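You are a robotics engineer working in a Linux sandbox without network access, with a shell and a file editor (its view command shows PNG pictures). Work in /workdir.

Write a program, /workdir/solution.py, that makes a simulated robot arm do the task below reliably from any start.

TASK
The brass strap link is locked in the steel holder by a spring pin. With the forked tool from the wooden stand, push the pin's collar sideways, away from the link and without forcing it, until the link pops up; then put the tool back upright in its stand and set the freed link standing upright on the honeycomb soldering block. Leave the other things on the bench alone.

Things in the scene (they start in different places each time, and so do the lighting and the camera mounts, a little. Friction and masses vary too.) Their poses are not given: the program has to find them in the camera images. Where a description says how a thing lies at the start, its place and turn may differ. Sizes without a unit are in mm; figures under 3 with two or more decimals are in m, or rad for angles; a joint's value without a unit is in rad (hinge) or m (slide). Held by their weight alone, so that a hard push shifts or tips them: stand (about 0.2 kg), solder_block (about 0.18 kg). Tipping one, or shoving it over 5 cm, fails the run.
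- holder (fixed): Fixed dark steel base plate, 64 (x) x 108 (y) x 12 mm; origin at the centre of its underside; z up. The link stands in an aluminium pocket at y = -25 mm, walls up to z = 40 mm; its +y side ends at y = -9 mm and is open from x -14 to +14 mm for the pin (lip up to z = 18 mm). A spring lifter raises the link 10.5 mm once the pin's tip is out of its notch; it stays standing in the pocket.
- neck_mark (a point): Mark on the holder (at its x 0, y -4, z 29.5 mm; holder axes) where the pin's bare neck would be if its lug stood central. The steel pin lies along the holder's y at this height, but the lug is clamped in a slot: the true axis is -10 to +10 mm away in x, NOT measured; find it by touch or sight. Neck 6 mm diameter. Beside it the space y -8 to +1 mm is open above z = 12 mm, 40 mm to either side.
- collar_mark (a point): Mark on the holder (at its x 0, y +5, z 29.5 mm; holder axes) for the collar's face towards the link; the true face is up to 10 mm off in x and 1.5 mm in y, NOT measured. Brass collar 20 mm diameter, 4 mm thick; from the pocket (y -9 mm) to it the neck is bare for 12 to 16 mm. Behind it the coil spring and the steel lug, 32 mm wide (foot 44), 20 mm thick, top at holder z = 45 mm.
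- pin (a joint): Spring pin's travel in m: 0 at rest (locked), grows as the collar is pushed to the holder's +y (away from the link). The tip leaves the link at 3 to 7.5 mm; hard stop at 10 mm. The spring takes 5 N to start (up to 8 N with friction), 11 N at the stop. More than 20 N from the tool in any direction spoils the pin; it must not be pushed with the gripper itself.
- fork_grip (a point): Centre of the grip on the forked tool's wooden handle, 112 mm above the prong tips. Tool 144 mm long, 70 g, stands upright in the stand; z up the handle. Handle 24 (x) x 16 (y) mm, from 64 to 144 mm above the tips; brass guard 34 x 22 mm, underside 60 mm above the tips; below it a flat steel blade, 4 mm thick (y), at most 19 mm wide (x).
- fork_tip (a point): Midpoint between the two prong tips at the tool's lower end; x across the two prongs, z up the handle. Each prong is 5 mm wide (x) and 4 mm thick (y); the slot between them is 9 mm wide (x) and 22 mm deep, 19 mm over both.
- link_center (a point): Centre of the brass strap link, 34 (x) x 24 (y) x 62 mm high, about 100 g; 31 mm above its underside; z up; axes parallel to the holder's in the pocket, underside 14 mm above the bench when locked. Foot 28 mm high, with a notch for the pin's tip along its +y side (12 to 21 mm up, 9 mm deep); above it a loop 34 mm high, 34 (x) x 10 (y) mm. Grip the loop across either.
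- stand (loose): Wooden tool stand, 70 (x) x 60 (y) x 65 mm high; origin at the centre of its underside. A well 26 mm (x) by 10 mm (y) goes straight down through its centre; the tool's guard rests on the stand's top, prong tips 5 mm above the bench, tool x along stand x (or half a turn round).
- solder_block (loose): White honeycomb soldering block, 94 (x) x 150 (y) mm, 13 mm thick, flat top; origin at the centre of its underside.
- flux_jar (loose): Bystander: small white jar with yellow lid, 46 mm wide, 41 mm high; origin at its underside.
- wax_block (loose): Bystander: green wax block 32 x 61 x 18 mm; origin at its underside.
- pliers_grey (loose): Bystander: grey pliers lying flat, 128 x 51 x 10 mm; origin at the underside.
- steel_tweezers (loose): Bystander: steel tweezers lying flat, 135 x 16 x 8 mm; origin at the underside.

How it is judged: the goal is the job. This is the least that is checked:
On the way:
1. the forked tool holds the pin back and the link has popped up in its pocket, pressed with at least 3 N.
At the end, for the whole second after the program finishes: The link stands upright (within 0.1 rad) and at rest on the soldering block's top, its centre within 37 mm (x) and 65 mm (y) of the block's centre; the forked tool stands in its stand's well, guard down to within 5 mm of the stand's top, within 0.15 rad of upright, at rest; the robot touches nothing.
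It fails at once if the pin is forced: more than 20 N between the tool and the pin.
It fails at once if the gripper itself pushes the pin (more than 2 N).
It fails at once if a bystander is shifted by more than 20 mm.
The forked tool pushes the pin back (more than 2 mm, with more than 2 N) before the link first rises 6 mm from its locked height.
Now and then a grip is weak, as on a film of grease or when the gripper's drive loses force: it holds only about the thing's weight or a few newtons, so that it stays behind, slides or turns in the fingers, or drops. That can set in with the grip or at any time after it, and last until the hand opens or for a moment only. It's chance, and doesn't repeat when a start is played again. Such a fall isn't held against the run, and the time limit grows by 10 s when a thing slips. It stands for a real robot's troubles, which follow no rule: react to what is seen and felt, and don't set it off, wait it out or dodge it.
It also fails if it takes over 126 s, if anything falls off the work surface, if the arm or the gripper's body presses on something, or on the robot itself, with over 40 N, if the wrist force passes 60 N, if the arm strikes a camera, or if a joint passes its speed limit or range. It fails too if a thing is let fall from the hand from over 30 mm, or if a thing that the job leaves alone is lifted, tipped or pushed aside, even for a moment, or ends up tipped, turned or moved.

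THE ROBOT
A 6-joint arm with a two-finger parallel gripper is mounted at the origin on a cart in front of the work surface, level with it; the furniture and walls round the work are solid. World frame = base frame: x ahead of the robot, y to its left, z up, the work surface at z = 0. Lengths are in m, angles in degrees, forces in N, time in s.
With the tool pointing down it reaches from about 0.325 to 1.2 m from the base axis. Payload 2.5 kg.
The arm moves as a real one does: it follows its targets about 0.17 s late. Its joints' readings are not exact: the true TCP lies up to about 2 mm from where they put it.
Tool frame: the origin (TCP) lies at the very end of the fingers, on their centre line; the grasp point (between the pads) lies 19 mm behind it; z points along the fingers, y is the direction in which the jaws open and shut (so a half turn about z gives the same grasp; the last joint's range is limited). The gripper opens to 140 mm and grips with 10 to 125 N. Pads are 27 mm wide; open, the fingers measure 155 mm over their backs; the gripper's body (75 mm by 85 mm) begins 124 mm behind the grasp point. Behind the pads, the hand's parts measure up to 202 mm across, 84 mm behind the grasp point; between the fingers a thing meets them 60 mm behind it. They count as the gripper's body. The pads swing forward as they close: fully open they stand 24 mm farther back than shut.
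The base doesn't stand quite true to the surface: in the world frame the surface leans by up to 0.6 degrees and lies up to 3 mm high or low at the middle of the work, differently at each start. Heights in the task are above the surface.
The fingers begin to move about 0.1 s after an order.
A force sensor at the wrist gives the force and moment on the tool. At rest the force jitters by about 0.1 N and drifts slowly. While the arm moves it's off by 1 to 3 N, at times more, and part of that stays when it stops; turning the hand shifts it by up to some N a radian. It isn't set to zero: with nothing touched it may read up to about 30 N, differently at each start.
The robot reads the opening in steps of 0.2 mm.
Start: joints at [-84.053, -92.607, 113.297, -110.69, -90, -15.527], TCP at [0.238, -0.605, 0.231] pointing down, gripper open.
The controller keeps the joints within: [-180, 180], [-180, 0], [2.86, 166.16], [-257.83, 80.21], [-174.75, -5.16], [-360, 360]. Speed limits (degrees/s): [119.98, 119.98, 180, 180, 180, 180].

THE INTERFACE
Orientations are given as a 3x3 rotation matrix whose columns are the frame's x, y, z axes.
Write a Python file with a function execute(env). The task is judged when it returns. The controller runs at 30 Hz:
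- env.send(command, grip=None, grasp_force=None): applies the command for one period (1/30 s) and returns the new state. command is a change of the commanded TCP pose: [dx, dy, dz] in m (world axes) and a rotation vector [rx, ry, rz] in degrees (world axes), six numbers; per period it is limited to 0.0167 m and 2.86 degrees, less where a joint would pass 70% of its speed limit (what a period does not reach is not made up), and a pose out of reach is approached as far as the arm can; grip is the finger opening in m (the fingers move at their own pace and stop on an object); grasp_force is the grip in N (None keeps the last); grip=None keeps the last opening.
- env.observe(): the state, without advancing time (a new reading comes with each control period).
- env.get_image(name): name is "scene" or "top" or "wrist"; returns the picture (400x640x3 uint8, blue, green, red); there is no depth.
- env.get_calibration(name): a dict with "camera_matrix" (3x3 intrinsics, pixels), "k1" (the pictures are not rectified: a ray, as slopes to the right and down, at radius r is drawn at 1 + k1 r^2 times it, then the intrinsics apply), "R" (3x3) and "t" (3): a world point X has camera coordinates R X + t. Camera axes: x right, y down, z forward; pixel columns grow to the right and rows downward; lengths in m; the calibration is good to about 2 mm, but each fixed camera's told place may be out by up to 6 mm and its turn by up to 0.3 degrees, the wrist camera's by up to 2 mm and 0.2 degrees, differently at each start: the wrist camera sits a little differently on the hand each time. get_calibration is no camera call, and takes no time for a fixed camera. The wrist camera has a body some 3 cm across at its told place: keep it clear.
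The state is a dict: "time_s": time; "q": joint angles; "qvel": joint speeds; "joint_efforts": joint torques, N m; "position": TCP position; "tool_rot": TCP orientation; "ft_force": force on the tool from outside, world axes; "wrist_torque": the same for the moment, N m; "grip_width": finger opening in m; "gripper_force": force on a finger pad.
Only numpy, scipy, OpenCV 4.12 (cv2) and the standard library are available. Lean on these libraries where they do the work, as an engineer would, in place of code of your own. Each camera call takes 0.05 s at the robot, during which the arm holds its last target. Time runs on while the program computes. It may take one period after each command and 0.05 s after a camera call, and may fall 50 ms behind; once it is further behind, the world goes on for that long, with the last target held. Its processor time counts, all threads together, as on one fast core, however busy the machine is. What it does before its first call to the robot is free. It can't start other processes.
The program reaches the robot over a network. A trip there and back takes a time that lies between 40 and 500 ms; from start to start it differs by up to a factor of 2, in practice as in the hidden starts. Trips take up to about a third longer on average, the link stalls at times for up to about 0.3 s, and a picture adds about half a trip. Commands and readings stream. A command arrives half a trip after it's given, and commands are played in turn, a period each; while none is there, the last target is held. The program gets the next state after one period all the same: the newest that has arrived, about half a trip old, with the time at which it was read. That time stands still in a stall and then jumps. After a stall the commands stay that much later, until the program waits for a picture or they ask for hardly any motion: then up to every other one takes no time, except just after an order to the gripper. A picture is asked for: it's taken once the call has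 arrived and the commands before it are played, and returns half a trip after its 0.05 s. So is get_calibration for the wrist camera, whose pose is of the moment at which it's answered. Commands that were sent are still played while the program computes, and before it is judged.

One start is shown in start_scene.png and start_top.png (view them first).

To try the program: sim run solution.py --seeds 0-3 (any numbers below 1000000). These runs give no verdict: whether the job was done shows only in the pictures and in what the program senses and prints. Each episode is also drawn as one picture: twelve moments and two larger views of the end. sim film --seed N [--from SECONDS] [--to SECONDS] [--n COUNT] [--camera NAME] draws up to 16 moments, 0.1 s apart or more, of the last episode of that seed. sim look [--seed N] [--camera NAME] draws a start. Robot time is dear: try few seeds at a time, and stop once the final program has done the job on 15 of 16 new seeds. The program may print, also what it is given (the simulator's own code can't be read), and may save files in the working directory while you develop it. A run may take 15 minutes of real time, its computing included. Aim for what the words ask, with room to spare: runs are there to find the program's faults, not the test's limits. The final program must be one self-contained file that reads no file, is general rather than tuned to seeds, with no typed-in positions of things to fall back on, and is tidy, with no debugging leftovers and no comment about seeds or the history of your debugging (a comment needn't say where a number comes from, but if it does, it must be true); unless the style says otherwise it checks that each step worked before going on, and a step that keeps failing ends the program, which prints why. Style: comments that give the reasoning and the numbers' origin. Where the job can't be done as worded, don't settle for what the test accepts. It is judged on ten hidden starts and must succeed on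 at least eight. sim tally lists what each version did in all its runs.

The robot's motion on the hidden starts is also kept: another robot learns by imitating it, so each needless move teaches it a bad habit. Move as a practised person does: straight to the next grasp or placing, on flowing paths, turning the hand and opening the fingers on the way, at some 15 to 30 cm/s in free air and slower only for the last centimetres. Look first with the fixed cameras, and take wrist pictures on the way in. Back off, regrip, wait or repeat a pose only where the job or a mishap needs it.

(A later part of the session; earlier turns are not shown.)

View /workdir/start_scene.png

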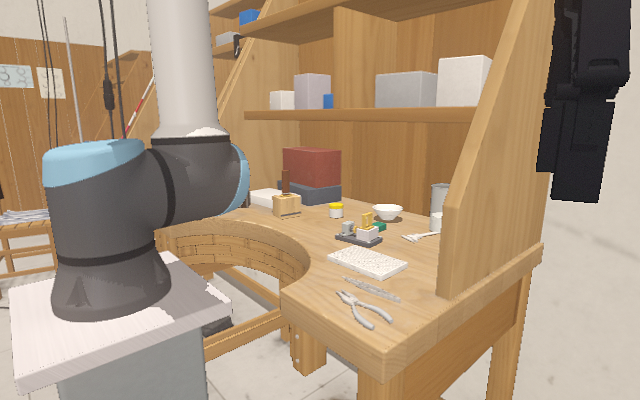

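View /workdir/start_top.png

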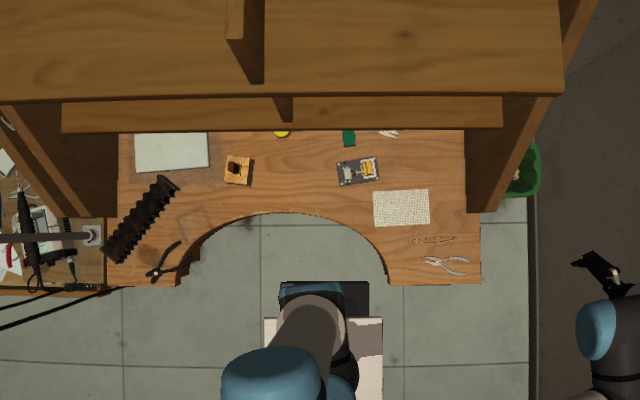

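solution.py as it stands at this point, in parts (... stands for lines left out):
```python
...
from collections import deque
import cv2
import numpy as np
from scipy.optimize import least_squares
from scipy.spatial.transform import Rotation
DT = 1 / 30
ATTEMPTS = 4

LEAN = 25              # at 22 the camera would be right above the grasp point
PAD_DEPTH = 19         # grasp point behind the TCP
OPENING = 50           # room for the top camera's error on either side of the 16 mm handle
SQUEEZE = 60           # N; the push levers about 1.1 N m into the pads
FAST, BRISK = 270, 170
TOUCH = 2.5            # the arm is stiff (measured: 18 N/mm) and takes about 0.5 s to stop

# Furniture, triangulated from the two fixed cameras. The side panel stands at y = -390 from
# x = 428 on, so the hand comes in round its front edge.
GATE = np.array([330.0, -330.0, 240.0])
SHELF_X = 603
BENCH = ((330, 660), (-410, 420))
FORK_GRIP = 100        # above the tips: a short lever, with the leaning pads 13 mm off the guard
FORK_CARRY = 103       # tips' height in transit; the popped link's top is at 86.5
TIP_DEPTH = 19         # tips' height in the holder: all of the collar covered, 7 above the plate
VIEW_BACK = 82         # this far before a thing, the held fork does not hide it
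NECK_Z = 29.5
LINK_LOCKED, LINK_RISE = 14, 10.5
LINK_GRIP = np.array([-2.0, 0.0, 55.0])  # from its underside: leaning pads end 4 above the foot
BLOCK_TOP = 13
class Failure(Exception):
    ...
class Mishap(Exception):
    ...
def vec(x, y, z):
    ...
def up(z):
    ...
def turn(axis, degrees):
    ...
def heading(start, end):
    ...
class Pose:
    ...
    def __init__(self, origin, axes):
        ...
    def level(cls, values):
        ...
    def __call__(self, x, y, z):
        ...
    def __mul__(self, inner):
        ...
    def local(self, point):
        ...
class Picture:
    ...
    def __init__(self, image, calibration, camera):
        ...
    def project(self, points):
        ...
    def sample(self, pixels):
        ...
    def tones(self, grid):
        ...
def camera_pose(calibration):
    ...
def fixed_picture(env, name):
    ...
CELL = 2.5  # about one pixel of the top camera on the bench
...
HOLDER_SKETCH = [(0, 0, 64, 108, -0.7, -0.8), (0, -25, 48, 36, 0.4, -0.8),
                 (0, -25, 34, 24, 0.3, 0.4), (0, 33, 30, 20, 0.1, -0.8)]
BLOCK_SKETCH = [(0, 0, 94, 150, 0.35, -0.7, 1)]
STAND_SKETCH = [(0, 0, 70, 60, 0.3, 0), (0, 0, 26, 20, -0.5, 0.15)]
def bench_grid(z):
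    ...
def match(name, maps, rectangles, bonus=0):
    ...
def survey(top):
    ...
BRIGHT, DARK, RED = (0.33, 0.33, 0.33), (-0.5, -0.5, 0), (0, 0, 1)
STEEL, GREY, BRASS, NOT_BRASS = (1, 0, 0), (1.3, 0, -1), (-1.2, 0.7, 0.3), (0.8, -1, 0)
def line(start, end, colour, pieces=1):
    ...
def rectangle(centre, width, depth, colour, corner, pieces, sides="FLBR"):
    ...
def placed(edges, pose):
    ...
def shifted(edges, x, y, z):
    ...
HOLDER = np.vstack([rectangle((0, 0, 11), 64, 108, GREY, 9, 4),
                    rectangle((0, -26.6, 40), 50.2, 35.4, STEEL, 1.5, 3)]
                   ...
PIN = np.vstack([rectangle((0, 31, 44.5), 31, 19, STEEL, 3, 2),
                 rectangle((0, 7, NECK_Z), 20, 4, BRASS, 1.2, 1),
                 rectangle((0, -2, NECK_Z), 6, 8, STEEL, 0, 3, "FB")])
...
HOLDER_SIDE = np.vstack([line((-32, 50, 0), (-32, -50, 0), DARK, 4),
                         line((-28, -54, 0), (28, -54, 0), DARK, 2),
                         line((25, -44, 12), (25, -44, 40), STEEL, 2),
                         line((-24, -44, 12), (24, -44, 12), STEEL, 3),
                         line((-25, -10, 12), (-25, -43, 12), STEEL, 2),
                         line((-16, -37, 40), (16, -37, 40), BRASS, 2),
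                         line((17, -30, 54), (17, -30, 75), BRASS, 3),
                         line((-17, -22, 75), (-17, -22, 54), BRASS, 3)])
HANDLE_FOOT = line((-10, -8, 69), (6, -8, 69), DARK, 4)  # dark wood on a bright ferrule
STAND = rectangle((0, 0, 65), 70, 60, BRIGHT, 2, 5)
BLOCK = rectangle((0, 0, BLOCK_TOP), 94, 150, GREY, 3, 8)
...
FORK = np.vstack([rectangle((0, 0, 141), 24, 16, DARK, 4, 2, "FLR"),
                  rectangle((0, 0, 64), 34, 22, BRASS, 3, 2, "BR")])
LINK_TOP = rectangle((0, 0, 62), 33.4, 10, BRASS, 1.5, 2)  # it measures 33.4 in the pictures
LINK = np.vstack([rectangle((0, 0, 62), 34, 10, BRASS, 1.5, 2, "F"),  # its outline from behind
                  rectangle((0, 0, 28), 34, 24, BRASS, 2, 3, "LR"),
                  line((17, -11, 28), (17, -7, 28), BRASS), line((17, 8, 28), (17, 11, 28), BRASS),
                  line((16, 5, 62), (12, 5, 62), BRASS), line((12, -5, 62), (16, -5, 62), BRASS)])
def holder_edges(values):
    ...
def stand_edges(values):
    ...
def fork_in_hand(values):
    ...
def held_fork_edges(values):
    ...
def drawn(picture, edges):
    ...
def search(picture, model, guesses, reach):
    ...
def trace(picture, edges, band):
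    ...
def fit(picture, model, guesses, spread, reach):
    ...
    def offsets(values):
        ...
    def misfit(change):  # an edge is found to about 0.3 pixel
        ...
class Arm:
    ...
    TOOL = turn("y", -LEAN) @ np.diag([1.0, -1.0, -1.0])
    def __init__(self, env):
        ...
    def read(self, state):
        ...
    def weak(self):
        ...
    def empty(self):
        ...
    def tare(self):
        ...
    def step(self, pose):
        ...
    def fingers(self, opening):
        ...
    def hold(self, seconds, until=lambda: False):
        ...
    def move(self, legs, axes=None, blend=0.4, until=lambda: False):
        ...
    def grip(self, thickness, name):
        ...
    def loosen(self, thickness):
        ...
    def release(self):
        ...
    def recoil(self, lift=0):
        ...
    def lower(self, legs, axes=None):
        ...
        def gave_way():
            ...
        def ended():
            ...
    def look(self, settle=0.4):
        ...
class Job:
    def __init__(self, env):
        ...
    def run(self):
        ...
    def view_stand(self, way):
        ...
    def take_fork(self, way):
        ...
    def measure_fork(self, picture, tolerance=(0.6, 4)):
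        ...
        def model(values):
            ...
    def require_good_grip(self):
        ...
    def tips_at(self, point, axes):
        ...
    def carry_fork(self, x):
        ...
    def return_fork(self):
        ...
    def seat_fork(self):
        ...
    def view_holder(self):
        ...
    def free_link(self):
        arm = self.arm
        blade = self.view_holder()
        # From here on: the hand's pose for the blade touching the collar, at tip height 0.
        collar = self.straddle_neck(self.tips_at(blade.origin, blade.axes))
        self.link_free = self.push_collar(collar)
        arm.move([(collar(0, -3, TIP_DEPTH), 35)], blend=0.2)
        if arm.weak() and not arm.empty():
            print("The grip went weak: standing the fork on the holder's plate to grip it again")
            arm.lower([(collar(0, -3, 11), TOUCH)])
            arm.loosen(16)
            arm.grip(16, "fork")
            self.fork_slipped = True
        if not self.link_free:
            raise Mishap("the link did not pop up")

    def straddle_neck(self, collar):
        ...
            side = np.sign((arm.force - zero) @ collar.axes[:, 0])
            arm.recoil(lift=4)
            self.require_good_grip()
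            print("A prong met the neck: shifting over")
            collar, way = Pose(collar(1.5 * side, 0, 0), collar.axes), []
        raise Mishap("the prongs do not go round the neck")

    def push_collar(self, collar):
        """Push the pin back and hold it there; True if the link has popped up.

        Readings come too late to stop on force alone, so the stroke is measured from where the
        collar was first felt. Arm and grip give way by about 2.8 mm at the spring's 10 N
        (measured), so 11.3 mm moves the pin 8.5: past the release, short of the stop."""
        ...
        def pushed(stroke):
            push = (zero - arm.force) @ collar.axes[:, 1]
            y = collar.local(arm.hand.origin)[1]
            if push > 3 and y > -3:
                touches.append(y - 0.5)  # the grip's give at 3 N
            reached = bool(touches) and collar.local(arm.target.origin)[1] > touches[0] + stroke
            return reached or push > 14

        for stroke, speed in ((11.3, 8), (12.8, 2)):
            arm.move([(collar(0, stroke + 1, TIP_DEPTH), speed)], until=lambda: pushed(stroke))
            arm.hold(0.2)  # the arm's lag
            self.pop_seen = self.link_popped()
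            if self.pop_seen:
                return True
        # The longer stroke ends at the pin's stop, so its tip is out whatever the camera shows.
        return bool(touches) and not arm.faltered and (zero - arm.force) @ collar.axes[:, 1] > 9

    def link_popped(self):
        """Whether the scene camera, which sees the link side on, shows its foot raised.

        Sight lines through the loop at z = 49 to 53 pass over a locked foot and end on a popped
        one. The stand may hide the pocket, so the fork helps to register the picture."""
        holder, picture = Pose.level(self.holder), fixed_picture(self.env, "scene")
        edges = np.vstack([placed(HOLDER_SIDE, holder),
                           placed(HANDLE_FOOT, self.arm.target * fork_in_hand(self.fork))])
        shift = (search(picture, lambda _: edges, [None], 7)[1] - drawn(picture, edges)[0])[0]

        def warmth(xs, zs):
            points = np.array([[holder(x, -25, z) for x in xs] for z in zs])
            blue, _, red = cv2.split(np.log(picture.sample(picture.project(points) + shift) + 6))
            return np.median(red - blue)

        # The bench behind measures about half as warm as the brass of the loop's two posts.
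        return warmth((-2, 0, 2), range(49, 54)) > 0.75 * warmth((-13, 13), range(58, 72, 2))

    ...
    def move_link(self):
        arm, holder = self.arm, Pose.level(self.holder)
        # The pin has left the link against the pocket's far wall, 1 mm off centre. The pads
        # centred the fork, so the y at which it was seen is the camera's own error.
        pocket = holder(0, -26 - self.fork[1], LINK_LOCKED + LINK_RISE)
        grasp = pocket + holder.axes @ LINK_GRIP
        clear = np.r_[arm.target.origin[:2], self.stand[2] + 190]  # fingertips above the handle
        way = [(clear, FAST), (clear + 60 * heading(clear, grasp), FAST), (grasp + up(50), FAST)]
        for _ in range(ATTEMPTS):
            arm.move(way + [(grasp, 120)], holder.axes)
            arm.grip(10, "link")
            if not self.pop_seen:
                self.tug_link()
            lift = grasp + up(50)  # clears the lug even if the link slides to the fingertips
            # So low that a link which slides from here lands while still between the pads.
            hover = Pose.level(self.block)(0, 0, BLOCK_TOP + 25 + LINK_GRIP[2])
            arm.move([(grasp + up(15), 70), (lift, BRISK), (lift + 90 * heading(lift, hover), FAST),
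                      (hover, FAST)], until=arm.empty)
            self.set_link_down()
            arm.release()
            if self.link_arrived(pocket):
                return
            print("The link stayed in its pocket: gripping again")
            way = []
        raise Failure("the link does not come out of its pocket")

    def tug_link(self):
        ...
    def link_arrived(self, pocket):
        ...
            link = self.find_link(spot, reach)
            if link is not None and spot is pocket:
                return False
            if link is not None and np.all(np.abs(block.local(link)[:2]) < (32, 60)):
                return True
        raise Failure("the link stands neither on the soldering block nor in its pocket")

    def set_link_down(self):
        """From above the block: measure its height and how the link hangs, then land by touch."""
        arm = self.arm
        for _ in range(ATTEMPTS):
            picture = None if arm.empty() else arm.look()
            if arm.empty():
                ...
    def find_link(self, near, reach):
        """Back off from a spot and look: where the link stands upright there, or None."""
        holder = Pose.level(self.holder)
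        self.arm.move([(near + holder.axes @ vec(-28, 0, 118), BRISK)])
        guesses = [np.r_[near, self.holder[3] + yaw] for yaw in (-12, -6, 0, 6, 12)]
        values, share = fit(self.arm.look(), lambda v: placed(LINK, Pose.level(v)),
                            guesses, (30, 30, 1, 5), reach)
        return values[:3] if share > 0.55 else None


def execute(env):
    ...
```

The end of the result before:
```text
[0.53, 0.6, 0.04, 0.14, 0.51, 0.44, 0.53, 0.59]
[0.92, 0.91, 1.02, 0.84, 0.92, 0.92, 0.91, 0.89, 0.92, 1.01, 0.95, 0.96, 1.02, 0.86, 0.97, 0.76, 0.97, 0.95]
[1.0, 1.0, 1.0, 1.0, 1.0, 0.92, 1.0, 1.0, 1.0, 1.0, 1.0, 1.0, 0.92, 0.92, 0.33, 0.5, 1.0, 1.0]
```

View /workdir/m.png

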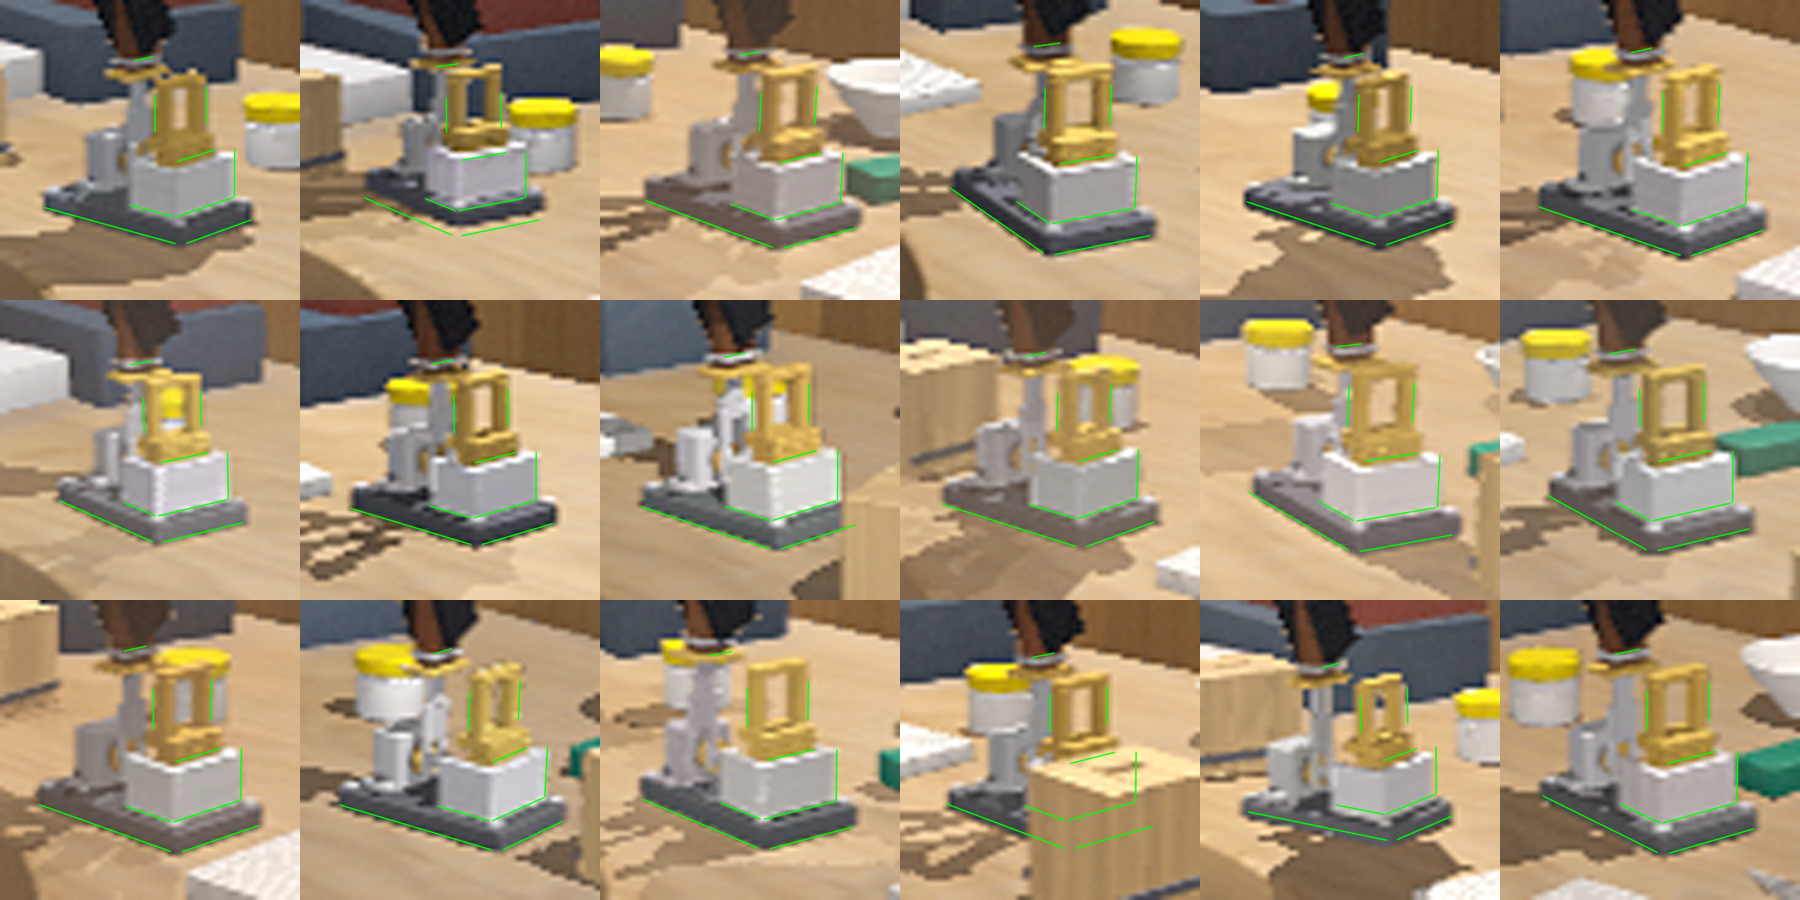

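```bash
cd /workdir; sed -i 's/> 0.75 \* warmth/> 0.7 * warmth/; s/if share > 0.55 else None/if share > 0.65 else None/' solution.py; python3 - <<'E'
r=open('rec.py').read().replace('link_rise','link_popped');open('rec.py','w').write(r)
E
(cat solution.py rec.py inj.py; cat <<'E'
hook('push_collar',1,0,0,0);hook('set_link_down',1,14,11,8)
Job.link_popped=lambda s:lr(s) and False
E
) > dev.py; sim run dev.py --seeds 36 | grep -v drawn
(cat solution.py rec.py inj.py; cat <<'E'
_g=Arm.grip;_n=[0]
def g(s,t,name):
    _g(s,t,name);_n[0]+=1
    if _n[0] in(1,3):print('INJECT stay');_pend.extend([None]*4+[(t+1)/1e3]*22+[0])
Arm.grip=g
hook('seat_fork',1,1,16.2,2)
E
) > dev.py; sim run dev.py --seeds 44 | grep -v drawn; sed -n '/^class Arm/,$p' solution.py; awk 'length>100' solution.py
```

```text
seed 36: stopped at 64.58 s: the force at the wrist passed 60 N (64.58 s, 0.61 s of it while the program computed)
  peaks (forces smoothed over 0.04 s; joint_speed as a share of its limit): {'wrist_N': 62.09, 'joint_speed': 0.34}
  printed:
      view_stand [ 481.2 -164.5   -1.7   -2.8    0.2   -0. ] 0.97
      view_stand [ 0.2 -0. ] 0.9
      measure_fork [-0.8 -1.2 -1.5 -0. ] 1.0
      measure_fork [-0.8 -1.3 -3.  -0. ] 1.0
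      view_holder [539.3 -49.8  -1.9  -2.4   4.1   0.1] 0.85
    INJECT push_collar
      rise True
      rise True
    The grip went weak: standing the fork on the holder's plate to grip it again
      landed after creep of -0.6
    Back to the stand for a fresh grip: the link did not pop up
      measure_fork [-0.4 -1.2 -2.3 -0. ] 1.0
      landed after creep of 6.6
      view_stand [ 481.1 -164.5   -2.5   -2.9    1.2   -0.3] 1.0
      view_stand [ 1.2 -0.3] 0.9
      measure_fork [-0.6 -1.3 -3.  -0. ] 1.0
      measure_fork [-0.6 -1.2 -3.  -0. ] 1.0
      view_holder [539.2 -49.7  -2.1  -2.4   3.9  -0. ] 0.82
      rise True
      rise True
      measure_fork [-0.6 -1.2 -2.4 -0. ] 1.0
      landed after creep of 1.6
    INJECT set_link_down
      set_link_down [536.1 144.3  -1.1   4.7] 0.75
      set_link_down [-1.  -1.6 -0.4] 0.75
    Looking at the link again: the grip gave way
    [0.8 50] [5.3 0] 6.0:24 6.0:58 [21.6 26] 22.0:0 [22.1 0] 22.7:58 [35.5 50] 36.0:0 [38.7 0] 39.2:58 [55.7 50] 56.1:0 [57.5 0] 58.0:16 58.1:60 [63.7 11] [63.7 11] [63.7 11] [63.7 11] [63.7 11] [63.9 11] [63.9 11] [63.9 11] [64.0 0] 64.2:12 64.2:0
1 run
seed 44: ran (44.23 s, 0.78 s of it while the program computed)
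  peaks (forces smoothed over 0.04 s; joint_speed as a share of its limit): {'wrist_N': 11.06, 'joint_speed': 0.32}
  printed:
      view_stand [ 429.2 -144.1   -1.6  -10.9   -0.6    0.2] 0.9
      view_stand [-0.5  0.2] 0.7
    INJECT stay
      measure_fork [-0.2 -0.3 33.2 -0. ] 0.75
      measure_fork [-0.3 -0.2 34.6 -1.1] 0.83
    Back to the stand for a fresh grip: the grip went weak
      measure_fork [-2.4 -0.5 29.3 -1.1] 0.08
      measure_fork [ -2.6  -0.4 -13.7   0.8] 0.33
    INJECT seat_fork
    Looking at the fork again: the grip gave way
      view_stand [ 429.2 -144.4   -2.1  -10.8   -0.7    1.3] 0.93
      view_stand [-0.7  1.4] 0.7
      measure_fork [ 0.1  1.   0.4 -0. ] 0.92
      measure_fork [ 0.2  0.8 -1.3 -0. ] 0.92
      view_holder [515.5  -8.7  -3.1  13.9  -6.3   1.1] 0.92
      rise True
      measure_fork [ 0.2  0.9 -0.6 -0. ] 0.92
      landed after creep of 1.5
    INJECT stay
      find_link [505.3 120.   13.1  33.8] 0.58
      find_link [521.3 -34.   21.2  14.2] 1.0
    The link stayed in its pocket: gripping again
      set_link_down [510.4 160.7  -3.3  -5. ] 0.78
      set_link_down [-0.4  0.1  0.6] 0.75
      landed after creep of 3.8
      find_link [520.  161.9   1.7  14.7] 1.0
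    Done: the fork is back in its stand and the link stands on the soldering block
    [0.7 50] [5.3 0] 5.8:58 [5.9 17] [6.0 17] [6.0 17] [6.0 17] [6.1 17] [6.1 17] [6.1 17] [6.2 17] [6.2 17] [6.2 17] [6.3 17] 6.3:0 [6.3 17] [6.3 17] [6.4 17] [6.4 17] [6.4 17] [6.5 17] [6.5 17] [6.5 17] [6.5 17] [6.6 17] [6.6 17] [6.7 0] [7.7 16] [7.8 16] [7.8 50] [10.8 0] 11.2:58 [26.5 50] 26.9:0 [28.4 0] 29.0:60 [29.1 11] [29.1 11] [29.2 11] [29.3 11] [29.3 11] [29.3 11] [29.4 11] [29.4 11] [29.4 11] [29.5 11] [29.5 11] [29.5 11] 29.5:0 [29.6 11] [29.6 11] [29.6 11] [29.7 11] [29.7 11] [29.7 11] [29.8 11] [29.8 11] [29.8 11] [29.9 11] [29.9 0] [30.3 50] [35.2 0] 35.7:16 35.7:51 35.7:60 [41.0 50] 41.4:39 41.5:0
    key 74850
1 run
class Arm:
    """Moves the hand's frame: origin at the grasp point, level when the fingers lean by LEAN."""

    TOOL = turn("y", -LEAN) @ np.diag([1.0, -1.0, -1.0])

    def __init__(self, env):
        self.env = env
        self.lens = env.get_calibration("wrist")
        self.forces = deque(maxlen=20)
        self.faltered = False  # the grip has been weak since this was last cleared
        self.read(env.observe())
        self.target = self.hand
        camera = camera_pose(self.lens)
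        self.mount = Pose(self.hand.local(camera.origin), self.hand.axes.T @ camera.axes)
        self.order = {}

    def read(self, state):
        tool = np.array(state["tool_rot"])
        self.hand = Pose(1000 * np.array(state["position"]) - PAD_DEPTH * tool[:, 2],
                         tool @ self.TOOL.T)
        self.force = np.array(state["ft_force"])
        self.width, self.squeeze = 1000 * state["grip_width"], state["gripper_force"]
        self.forces.append(self.force)
        self.faltered |= self.weak()

    def weak(self):
        return self.squeeze < 0.75 * SQUEEZE

    def empty(self):
        return self.width < 4

    def tare(self):
        """The force sensor's present zero; the median ignores the jolts of moving."""
        return np.median(self.forces, axis=0)

    def step(self, pose):
        tcp = PAD_DEPTH * self.TOOL[:, 2]
        spin = Rotation.from_matrix(pose.axes @ self.target.axes.T).as_rotvec(degrees=True)
        self.read(self.env.send(np.r_[(pose(*tcp) - self.target(*tcp)) / 1000, spin], **self.order))
        self.target, self.order = pose, {}

    def fingers(self, opening):
        """Order the gripper along with the next command."""
        self.order = {"grip": opening / 1000, "grasp_force": SQUEEZE}

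    def hold(self, seconds, until=lambda: False):
        """Keep the target for at most this long; True if until() came about."""
        for _ in range(round(seconds / DT)):
            self.step(self.target)
            if until():
                return True
        return False

    def move(self, legs, axes=None, blend=0.4, until=lambda: False):
        """Run through (point, speed) legs; True if until() ended the move early.

        Smoothing over blend seconds rounds the corners and ramps the speed. The hand turns to
        axes as it travels sideways, so it stays square while it rises out of or sinks into
        something."""
        start = self.target
        spin = Rotation.from_matrix((start.axes if axes is None else axes) @ start.axes.T)
        corners = np.array([start.origin] + [point for point, _ in legs])
        spans = np.diff(corners, axis=0)
        sideways = np.r_[0, np.cumsum(np.linalg.norm(spans[:, :2], axis=1) + 1e-3)]
        corners = np.c_[corners, sideways / sideways[-1]]
        path = [corners[0]]
        for corner, span, (_, speed) in zip(corners[1:], spans, legs):
            turning = spin.magnitude() * (corner[3] - path[-1][3])  # seconds at 1 rad/s
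            seconds = max(np.linalg.norm(span) / speed, turning)
            path.extend(np.linspace(path[-1], corner, int(seconds / DT) + 2)[1:])
        window = np.hanning(round(blend / DT) + 2)[1:-1]
        path = np.pad(path, ((len(window) - 2, len(window) - 1), (0, 0)), "edge")
        for row in np.apply_along_axis(np.convolve, 0, path, window / window.sum(), "valid"):
            part = Rotation.from_rotvec(spin.as_rotvec() * row[3]).as_matrix()
            self.step(Pose(row[:3], part @ start.axes))
            if until():
                return True
        return False

    def grip(self, thickness, name):
        """Close on a thing that stands by itself, afresh if the pads do not reach their force."""
        for _ in range(ATTEMPTS):
            self.fingers(0)
            self.hold(1.5, until=lambda: self.empty() or not self.weak())
            if abs(self.width - thickness) > 5:
                raise Failure(f"the fingers did not close on the {name}")
            if not self.weak():
                self.faltered = False
                return
            print(f"The grip on the {name} is weak: gripping again")
            self.loosen(thickness)
        raise Failure(f"the grip on the {name} stays weak")

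    def loosen(self, thickness):
        """Let go, but so narrowly that the thing cannot topple between the fingers."""
        self.fingers(thickness + 10)
        self.hold(1.5, until=lambda: self.width > thickness + 8)

    def release(self):
        """The fingers start 0.1 s after the order and the arm lags by more, so this is enough."""
        self.fingers(OPENING)
        self.hold(0.2)

    def recoil(self, lift=0):
        """After a touch the target has run on below the arm: take that lead back at once."""
        self.move([(np.r_[self.target.origin[:2], self.hand.origin[2] + lift], FAST)], blend=2 * DT)

    def lower(self, legs, axes=None):
        """Lower a held thing along legs; the hand's height when it landed, or None if it did not.

        A grip that gives way ends the descent too, as the thing may then hang lower or askew."""
        self.faltered = weak_before = self.weak()
        zero = self.tare()[2]
        heights, quiet = deque(maxlen=9), deque(maxlen=30)

        def gave_way():
            return self.empty() or (self.faltered and not weak_before)

        def ended():
            # Only while the arm creeps is the force quiet enough to feel a weak grip sliding.
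            heights.append(self.hand.origin[2])
            quiet.append(self.force[2])
            if np.ptp(heights) > 2 or heights[-1] - self.target.origin[2] > 4:
                quiet.clear()
            touched = len(quiet) > 8 and min(quiet[-1], quiet[-2]) - np.median(quiet) > 1.1
            return touched or self.force[2] - zero > 6 or gave_way()

        if not (self.move(legs, axes, until=ended) or self.hold(0.5, until=ended)):
            return None
        self.recoil()
        if gave_way():
            raise Mishap("the grip gave way")
        return heights[-1]

    def look(self, settle=0.4):
        """A wrist picture. A thing in the hand needs no settling: it moves with the camera."""
        self.hold(settle, until=lambda: np.linalg.norm(self.hand.origin - self.target.origin) < 0.5)
        return Picture(self.env.get_image("wrist"), self.lens, self.target * self.mount)


# -------------------------------------------------------------------------------------- job

class Job:
    def __init__(self, env):
        self.env = env
        self.arm = Arm(env)
        # x, y, z and yaw of each; the wrist camera refines them as the hand gets there.
        self.holder, self.block, self.stand = survey(fixed_picture(env, "top"))
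        # As in fork_in_hand: the values in use, and those that the last picture gave.
        self.fork, self.fork_seen = np.zeros(4), np.zeros(4)
        self.fork_slipped = False
        self.link_free = self.pop_seen = False

    def run(self):
        self.arm.fingers(OPENING)
        way = [(GATE, FAST)]
        for _ in range(ATTEMPTS):
            try:
                self.take_fork(way)
                self.free_link()
            except Mishap as mishap:
                print(f"Back to the stand for a fresh grip: {mishap}")
            self.return_fork()
            if self.link_free:
                self.move_link()
                return
            way = []
        raise Failure(f"the link is still locked after {ATTEMPTS} attempts")

    # The fork

    def view_stand(self, way):
        """Come to 100 mm short of the handle and find the point at which to grip it."""
        stand = Pose.level(self.stand)
        self.arm.move(way + [(stand(-42, 0, 196), FAST)], stand.axes, blend=0.8)
        picture = self.arm.look()
        guesses = [np.r_[self.stand + (0, 0, 0, yaw), 0, 0] for yaw in range(-20, 21, 4)]
        values, share = fit(picture, stand_edges, guesses, (30, 30, 4, 10, 1.5, 1.5), 22)
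        if share < 0.4:
            raise Failure("the wrist camera does not show the stand")
        self.stand = values[:4]
        stand = Pose.level(values)
        offset, share = fit(picture, lambda v: placed(shifted(FORK, *v, 5), stand),
                            [(0, 0)], (3, 3), 5)
        if share < 0.45:
            raise Failure("the fork is not standing in its stand")
        return stand(*offset, 5 + FORK_GRIP)

    def take_fork(self, way):
        grasp = self.view_stand(way)
        self.arm.move([(grasp, BRISK)], Pose.level(self.stand).axes)
        self.arm.grip(16, "fork")
        self.fork, self.fork_seen, self.fork_slipped = np.zeros(4), np.zeros(4), False
        self.arm.move([(grasp + up(FORK_CARRY - 5), BRISK)])
        # Look before going sideways: a fork that has slid would drag the stand over.
        self.measure_fork(self.arm.look(settle=0), tolerance=(2, 7))
        self.require_good_grip()

    def measure_fork(self, picture, tolerance=(0.6, 4)):
        """Update where the fork sits in the hand; beyond tolerance (x, slide) it has slipped."""
        if self.arm.empty():
            return

        def model(values):
            return placed(held_fork_edges(values), self.arm.target)

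        # The camera looks along the handle, so its slide shows only to about 3 mm, while a turn
        # of one degree already moves its top by 0.7 mm.
        values, share = fit(picture, model, [self.fork], (2, 2, 10, 0.01), 5)
        if share > 0.7 and np.all(np.abs(values - self.fork_seen)[[0, 2]] < tolerance):
            self.fork[:2], self.fork_seen = values[:2], values
            return
        self.fork_slipped = True
        guesses = [(*self.fork[:2], slide, pitch)
                   for slide in range(-10, 61, 5) for pitch in range(-21, 22, 2)]
        self.fork, _ = fit(picture, model, guesses, (2, 1, 10, 3), 4)
        self.fork_seen = self.fork.copy()

    def require_good_grip(self):
        if self.arm.faltered:
            raise Mishap("the grip went weak")
        if self.fork_slipped:
            raise Mishap("the fork moved in the fingers")

    def tips_at(self, point, axes):
        """The hand's pose that holds the fork square to axes with its tips at point."""
        fork = fork_in_hand(self.fork)
        axes = axes @ fork.axes.T
        return Pose(point - axes @ fork.origin, axes)

    def carry_fork(self, x):
        """Up to carrying height and over to the stand's x, then look at the fork."""
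        stand = Pose.level(self.stand)
        goal, here = self.tips_at(stand(x, 0, FORK_CARRY), stand.axes), self.arm.target.origin
        if np.linalg.norm((goal.origin - here)[:2]) > 10:
            self.arm.move([(np.r_[here[:2], goal.origin[2] + 5], BRISK), (goal.origin, FAST)],
                          goal.axes, until=self.arm.empty)
        picture = self.arm.look(settle=0.4 if x else 0)
        self.measure_fork(picture)
        return picture

    def return_fork(self):
        arm = self.arm
        for _ in range(ATTEMPTS):
            if not arm.empty():
                self.carry_fork(0)
            if arm.empty() or self.seat_fork():
                break
        else:
            raise Failure("the fork does not go back into its well")
        # Feeling the guard land at the expected height is proof enough, unless it has slipped.
        unsure = arm.faltered or self.fork_slipped
        arm.release()
        if unsure and self.link_free:
            self.view_stand([])

    def seat_fork(self):
        """Lower the fork into the well; True once the guard is down on the stand."""
        arm, stand = self.arm, Pose.level(self.stand)
        seat = self.tips_at(stand(0, 0, 5), stand.axes)
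        if (seat * arm.mount).origin[0] > SHELF_X - 20:
            raise Failure("righting the turned fork would put the camera into the shelf")
        # Heights above the seat; the tips pass the rim at 60. After a slip they may miss the
        # well and their height is less sure, so both places are felt for.
        if self.fork_slipped:
            stages = [(67, 50), (53, TOUCH), (7, 50), (-12, TOUCH)]
        else:
            stages = [(52, 60), (20, 90), (5 if arm.faltered else 2, 45), (-5, TOUCH)]
        legs = [(seat.origin + up(z), speed) for z, speed in stages
                if z < 0 or seat.origin[2] + z < arm.target.origin[2]]
        try:
            height = arm.lower(legs, seat.axes)
        except Mishap as mishap:
            print(f"Looking at the fork again: {mishap}")
            self.fork_slipped = True
            return False
        if height is None:  # a weak grip just slides along the seated handle
            return arm.weak()
        if height < seat.origin[2] + 20:
            return True
        print("The fork missed the well: looking at the stand again")
        self.fork_slipped = True
        values, share = fit(self.carry_fork(-VIEW_BACK), lambda v: placed(STAND, Pose.level(v)),
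                            [self.stand], (10, 10, 1, 5), 15)
        if share < 0.4:
            raise Failure("the wrist camera no longer shows the stand")
        self.stand = values
        return False

    # The pin

    def view_holder(self):
        """Carry the fork to just before the holder; the pose of the blade flat on the collar."""
        arm, holder = self.arm, Pose.level(self.holder)
        view = holder(-VIEW_BACK, 0, 65 + FORK_GRIP)
        sink = view + 40 * heading(view, arm.target.origin) + up(FORK_CARRY - 65)
        arm.move([(sink, FAST), (view, BRISK)], holder.axes, blend=0.5, until=arm.weak)
        picture = arm.look()
        self.measure_fork(picture)
        self.require_good_grip()
        guesses = [np.r_[self.holder + (0, 0, 0, yaw), x, 0]
                   for yaw in (-3, 0, 3) for x in range(-9, 10, 3)]
        values, share = fit(picture, holder_edges, guesses, (30, 30, 4, 10, 10, 2), 22)
        if share < 0.5:
            raise Failure("the wrist camera does not show the holder")
        self.holder = values[:4]
        # The collar's face is nominally at y = 5 and the blade is 4 thick.
        return Pose.level(values) * Pose((values[4], values[5] + 3, 0), np.eye(3))

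    def free_link(self):
        arm = self.arm
        blade = self.view_holder()
        # From here on: the hand's pose for the blade touching the collar, at tip height 0.
        collar = self.straddle_neck(self.tips_at(blade.origin, blade.axes))
        self.link_free = self.push_collar(collar)
        arm.move([(collar(0, -3, TIP_DEPTH), 35)], blend=0.2)
        if arm.weak() and not arm.empty():
            print("The grip went weak: standing the fork on the holder's plate to grip it again")
            arm.lower([(collar(0, -3, 11), TOUCH)])
            arm.loosen(16)
            arm.grip(16, "fork")
            self.fork_slipped = True
        if not self.link_free:
            raise Mishap("the link did not pop up")

    def straddle_neck(self, collar):
        """Sink the prongs round the neck, 4 mm off the collar: about midway in the bare stretch."""
        arm = self.arm
        way = [(collar(0, -4, 52), BRISK)]
        for _ in range(ATTEMPTS):
            # A weak grip lets the fork swing by several degrees, so it must not go on.
            arm.move(way + [(collar(0, -4, 35), 60)], collar.axes, until=arm.weak)
            self.require_good_grip()
            zero = arm.tare()
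            # Slowly while a prong could land on the neck, and until the news of it would be in.
            met = arm.move([(collar(0, -4, NECK_Z - 2), 5), (collar(0, -4, TIP_DEPTH), 20)],
                           until=lambda: arm.weak() or arm.force[2] - zero[2] > 3)
            if not met:
                return collar
            # The round neck deflects a prong the way that the fork has to go.
            side = np.sign((arm.force - zero) @ collar.axes[:, 0])
            arm.recoil(lift=4)
            self.require_good_grip()
            print("A prong met the neck: shifting over")
            collar, way = Pose(collar(1.5 * side, 0, 0), collar.axes), []
        raise Mishap("the prongs do not go round the neck")

    def push_collar(self, collar):
        """Push the pin back and hold it there; True if the link has popped up.

        Readings come too late to stop on force alone, so the stroke is measured from where the
        collar was first felt. Arm and grip give way by about 2.8 mm at the spring's 10 N
        (measured), so 11.3 mm moves the pin 8.5: past the release, short of the stop."""
        arm, zero = self.arm, self.arm.tare()
        touches = []

        def pushed(stroke):
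            push = (zero - arm.force) @ collar.axes[:, 1]
            y = collar.local(arm.hand.origin)[1]
            if push > 3 and y > -3:
                touches.append(y - 0.5)  # the grip's give at 3 N
            reached = bool(touches) and collar.local(arm.target.origin)[1] > touches[0] + stroke
            return reached or push > 14

        for stroke, speed in ((11.3, 8), (12.8, 2)):
            arm.move([(collar(0, stroke + 1, TIP_DEPTH), speed)], until=lambda: pushed(stroke))
            arm.hold(0.2)  # the arm's lag
            self.pop_seen = self.link_popped()
            if self.pop_seen:
                return True
        # The longer stroke ends at the pin's stop, so its tip is out whatever the camera shows.
        return bool(touches) and not arm.faltered and (zero - arm.force) @ collar.axes[:, 1] > 9

    def link_popped(self):
        """Whether the scene camera, which sees the link side on, shows its foot raised.

        Sight lines through the loop at z = 49 to 53 pass over a locked foot and end on a popped
        one. The stand may hide the pocket, so the fork helps to register the picture."""
        holder, picture = Pose.level(self.holder), fixed_picture(self.env, "scene")
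        edges = np.vstack([placed(HOLDER_SIDE, holder),
                           placed(HANDLE_FOOT, self.arm.target * fork_in_hand(self.fork))])
        shift = (search(picture, lambda _: edges, [None], 7)[1] - drawn(picture, edges)[0])[0]

        def warmth(xs, zs):
            points = np.array([[holder(x, -25, z) for x in xs] for z in zs])
            blue, _, red = cv2.split(np.log(picture.sample(picture.project(points) + shift) + 6))
            return np.median(red - blue)

        # The bench behind measures about half as warm as the brass of the loop's two posts.
        return warmth((-2, 0, 2), range(49, 54)) > 0.7 * warmth((-13, 13), range(58, 72, 2))

    # The link

    def move_link(self):
        arm, holder = self.arm, Pose.level(self.holder)
        # The pin has left the link against the pocket's far wall, 1 mm off centre. The pads
        # centred the fork, so the y at which it was seen is the camera's own error.
        pocket = holder(0, -26 - self.fork[1], LINK_LOCKED + LINK_RISE)
        grasp = pocket + holder.axes @ LINK_GRIP
        clear = np.r_[arm.target.origin[:2], self.stand[2] + 190]  # fingertips above the handle
        way = [(clear, FAST), (clear + 60 * heading(clear, grasp), FAST), (grasp + up(50), FAST)]
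        for _ in range(ATTEMPTS):
            arm.move(way + [(grasp, 120)], holder.axes)
            arm.grip(10, "link")
            if not self.pop_seen:
                self.tug_link()
            lift = grasp + up(50)  # clears the lug even if the link slides to the fingertips
            # So low that a link which slides from here lands while still between the pads.
            hover = Pose.level(self.block)(0, 0, BLOCK_TOP + 25 + LINK_GRIP[2])
            arm.move([(grasp + up(15), 70), (lift, BRISK), (lift + 90 * heading(lift, hover), FAST),
                      (hover, FAST)], until=arm.empty)
            self.set_link_down()
            arm.release()
            if self.link_arrived(pocket):
                return
            print("The link stayed in its pocket: gripping again")
            way = []
        raise Failure("the link does not come out of its pocket")

    def tug_link(self):
        """Try gently whether a link that was not seen to pop comes up freely."""
        arm, zero = self.arm, self.arm.tare()
        if arm.move([(arm.target.origin + up(4), 1.5)], until=lambda: zero[2] - arm.force[2] > 8):
            arm.release()
            raise Failure("the link is still locked although the pin was pushed to its stop")

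    def link_arrived(self, pocket):
        """True if the link stands on the block, False if in its pocket; the nearer goes first."""
        block = Pose.level(self.block)
        spots = [(block(0, 0, BLOCK_TOP), 50), (pocket, 5)]
        spots.sort(key=lambda spot: np.linalg.norm(spot[0] - self.arm.hand.origin))
        for spot, reach in spots:
            link = self.find_link(spot, reach)
            if link is not None and spot is pocket:
                return False
            if link is not None and np.all(np.abs(block.local(link)[:2]) < (32, 60)):
                return True
        raise Failure("the link stands neither on the soldering block nor in its pocket")

    def set_link_down(self):
        """From above the block: measure its height and how the link hangs, then land by touch."""
        arm = self.arm
        for _ in range(ATTEMPTS):
            picture = None if arm.empty() else arm.look()
            if arm.empty():
                return
            guesses = [self.block + (0, 0, 0, yaw) for yaw in range(-6, 7, 2)]
            self.block, share = fit(picture, lambda v: placed(BLOCK, Pose.level(v)),
                                    guesses, (30, 30, 4, 10), 22)
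            if share < 0.3:
                raise Failure("the wrist camera does not show the soldering block")
            held, _ = fit(picture, lambda v: placed(shifted(LINK_TOP, *v - LINK_GRIP), arm.target),
                          [up(-slide) for slide in range(0, 25, 4)], (3, 3, 10), 12)
            slid = arm.faltered or held[2] < -4
            rest = np.r_[arm.target.origin[:2], self.block[2] + BLOCK_TOP + LINK_GRIP[2]]
            early = 5 - min(held[2], 0) if slid else 2
            try:
                if arm.lower([(rest + up(early), 45), (rest - up(8), TOUCH)]) is not None:
                    return
            except Mishap as mishap:
                print(f"Looking at the link again: {mishap}")
        raise Failure("the link was not felt to land on the soldering block")

    def find_link(self, near, reach):
        """Back off from a spot and look: where the link stands upright there, or None."""
        holder = Pose.level(self.holder)
        self.arm.move([(near + holder.axes @ vec(-28, 0, 118), BRISK)])
        guesses = [np.r_[near, self.holder[3] + yaw] for yaw in (-12, -6, 0, 6, 12)]
        values, share = fit(self.arm.look(), lambda v: placed(LINK, Pose.level(v)),
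                            guesses, (30, 30, 1, 5), reach)
        return values[:3] if share > 0.65 else None


def execute(env):
    try:
        Job(env).run()
    except Failure as failure:
        print(f"Stopped: {failure}")
    else:
        print("Done: the fork is back in its stand and the link stands on the soldering block")
```

```bash
cd /workdir; python3 - <<'E'
s=open('solution.py').read()
def rep(a,b):
    global s
    assert a in s,a
    s=s.replace(a,b)
rep('BLOCK_TOP + 25 + LINK_GRIP[2]','BLOCK_TOP + 16 + LINK_GRIP[2]')
rep('''        self.fork, _ = fit(picture, model, guesses, (2, 1, 10, 3), 4)
        self.fork_seen = self.fork.copy()
''','''        values, share = fit(picture, model, guesses, (2, 1, 10, 3), 4)
        if share > 0.5:  # a poorer fit means that the fork is just leaving the fingers
            self.fork, self.fork_seen = values.copy(), values
''')
rep('share > 0.65 else None','share > 0.7 else None')
rep('''        if height is None:  # a weak grip just slides along the seated handle
            return arm.weak()
''','''        if height is None:
            self.fork_slipped = True
            return arm.weak()  # a weak grip just slides along the seated handle
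''')
rep('''        # The pin has left the link against the pocket's far wall, 1 mm off centre. The pads
        # centred the fork, so the y at which it was seen is the camera's own error.''','''        # The popped link stands at y = -26 (measured). The pads centred the fork, so the y at
        # which it was seen in the hand is the camera's own error, and is taken off.''')
rep('even if the link slides to the fingertips','even if the link slides by 25 mm')
rep('"""Up to carrying height and over to the stand\'s x, then look at the fork."""','"""Carry the fork to above the stand, x along its axis, and take a picture there."""')
rep('''    def run(self):
''','''    def run(self):
        """The stand is the one place where the fork can be let go and gripped squarely again."""
''')
rep('''    def take_fork(self, way):
''','''    def take_fork(self, way):
        """Grip the fork and draw it out of the well."""
''')
rep('''    def return_fork(self):
''','''    def return_fork(self):
        """Put the fork back in its stand and let go; an empty hand is only opened."""
''')
rep('''    def free_link(self):
''','''    def free_link(self):
        """Work the pin with the fork, then ease it back so that it does not snap."""
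''')
rep('''    def move_link(self):
''','''    def move_link(self):
        """Take the link by its loop from the pocket to the middle of the block."""
''')
rep("TOUCH = 2.5            # the arm","TOUCH = 2.5            # to touch: the arm")
rep("and takes about 0.5 s to stop","and stops 0.5 s late")
open('solution.py','w').write(s)
E
awk 'length>100' solution.py; sim run solution.py --seeds 100-107
```

```text
seed 100: ran (33.72 s, 0.26 s of it while the program computed)
  peaks (forces smoothed over 0.04 s; joint_speed as a share of its limit): {'wrist_N': 11.17, 'joint_speed': 0.45}
  printed:
    Done: the fork is back in its stand and the link stands on the soldering block
seed 101: ran (33.88 s, 0.28 s of it while the program computed)
  peaks (forces smoothed over 0.04 s; joint_speed as a share of its limit): {'wrist_N': 14.09, 'joint_speed': 0.44}
  printed:
    Done: the fork is back in its stand and the link stands on the soldering block
seed 102: ran (62.73 s, 0.26 s of it while the program computed)
  peaks (forces smoothed over 0.04 s; joint_speed as a share of its limit): {'wrist_N': 14.44, 'joint_speed': 0.39}
  printed:
    Back to the stand for a fresh grip: the grip went weak
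    Back to the stand for a fresh grip: the grip went weak
    Done: the fork is back in its stand and the link stands on the soldering block
seed 103: ran (34.97 s, 0.27 s of it while the program computed)
  peaks (forces smoothed over 0.04 s; joint_speed as a share of its limit): {'wrist_N': 10.96, 'joint_speed': 0.32}
  printed:
    Done: the fork is back in its stand and the link stands on the soldering block
seed 104: ran (36.52 s, 0.25 s of it while the program computed)
  peaks (forces smoothed over 0.04 s; joint_speed as a share of its limit): {'wrist_N': 10.99, 'joint_speed': 0.48}
  printed:
    The link stayed in its pocket: gripping again
    Done: the fork is back in its stand and the link stands on the soldering block
seed 105: ran (54.43 s, 0.41 s of it while the program computed)
  peaks (forces smoothed over 0.04 s; joint_speed as a share of its limit): {'wrist_N': 30.59, 'joint_speed': 0.33}
  printed:
    Back to the stand for a fresh grip: the grip went weak
    Looking at the fork again: the grip gave way
    The fork missed the well: looking at the stand again
    Done: the fork is back in its stand and the link stands on the soldering block
seed 106: ran (32.89 s, 0.25 s of it while the program computed)
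  peaks (forces smoothed over 0.04 s; joint_speed as a share of its limit): {'wrist_N': 14.43, 'joint_speed': 0.39}
  printed:
    Done: the fork is back in its stand and the link stands on the soldering block
seed 107: ran (44.82 s, 0.27 s of it while the program computed)
  peaks (forces smoothed over 0.04 s; joint_speed as a share of its limit): {'wrist_N': 12.82, 'joint_speed': 0.43}
  printed:
    Back to the stand for a fresh grip: the grip went weak
    Done: the fork is back in its stand and the link stands on the soldering block
seed 100 drawn, picture: /workdir/pics/film_49_100.png
seed 101 drawn, picture: /workdir/pics/film_49_101.png
seed 102 drawn, picture: /workdir/pics/film_49_102.png
seed 103 drawn, picture: /workdir/pics/film_49_103.png
seed 104 drawn, picture: /workdir/pics/film_49_104.png
seed 105 drawn, picture: /workdir/pics/film_49_105.png
seed 106 drawn, picture: /workdir/pics/film_49_106.png
seed 107 drawn, picture: /workdir/pics/film_49_107.png
8 run
```

View /workdir/pics/film_49_105.png

```bash
cd /workdir; sim film --seed 105 --from 9 --to 28 --n 16 --camera wrist
```

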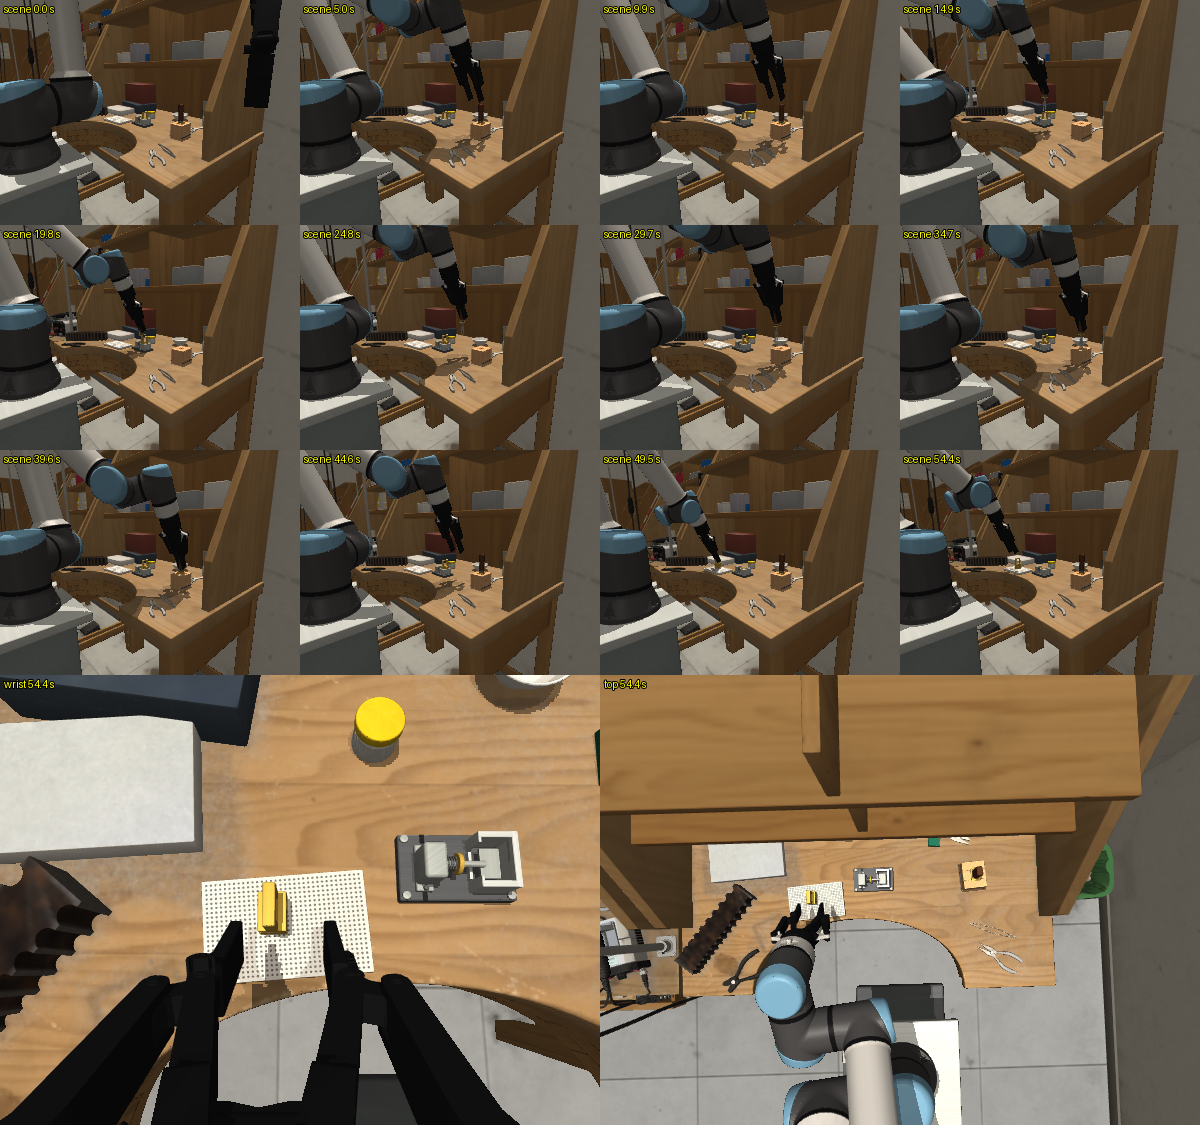

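```text
picture: /workdir/pics/part_1_105.png
```

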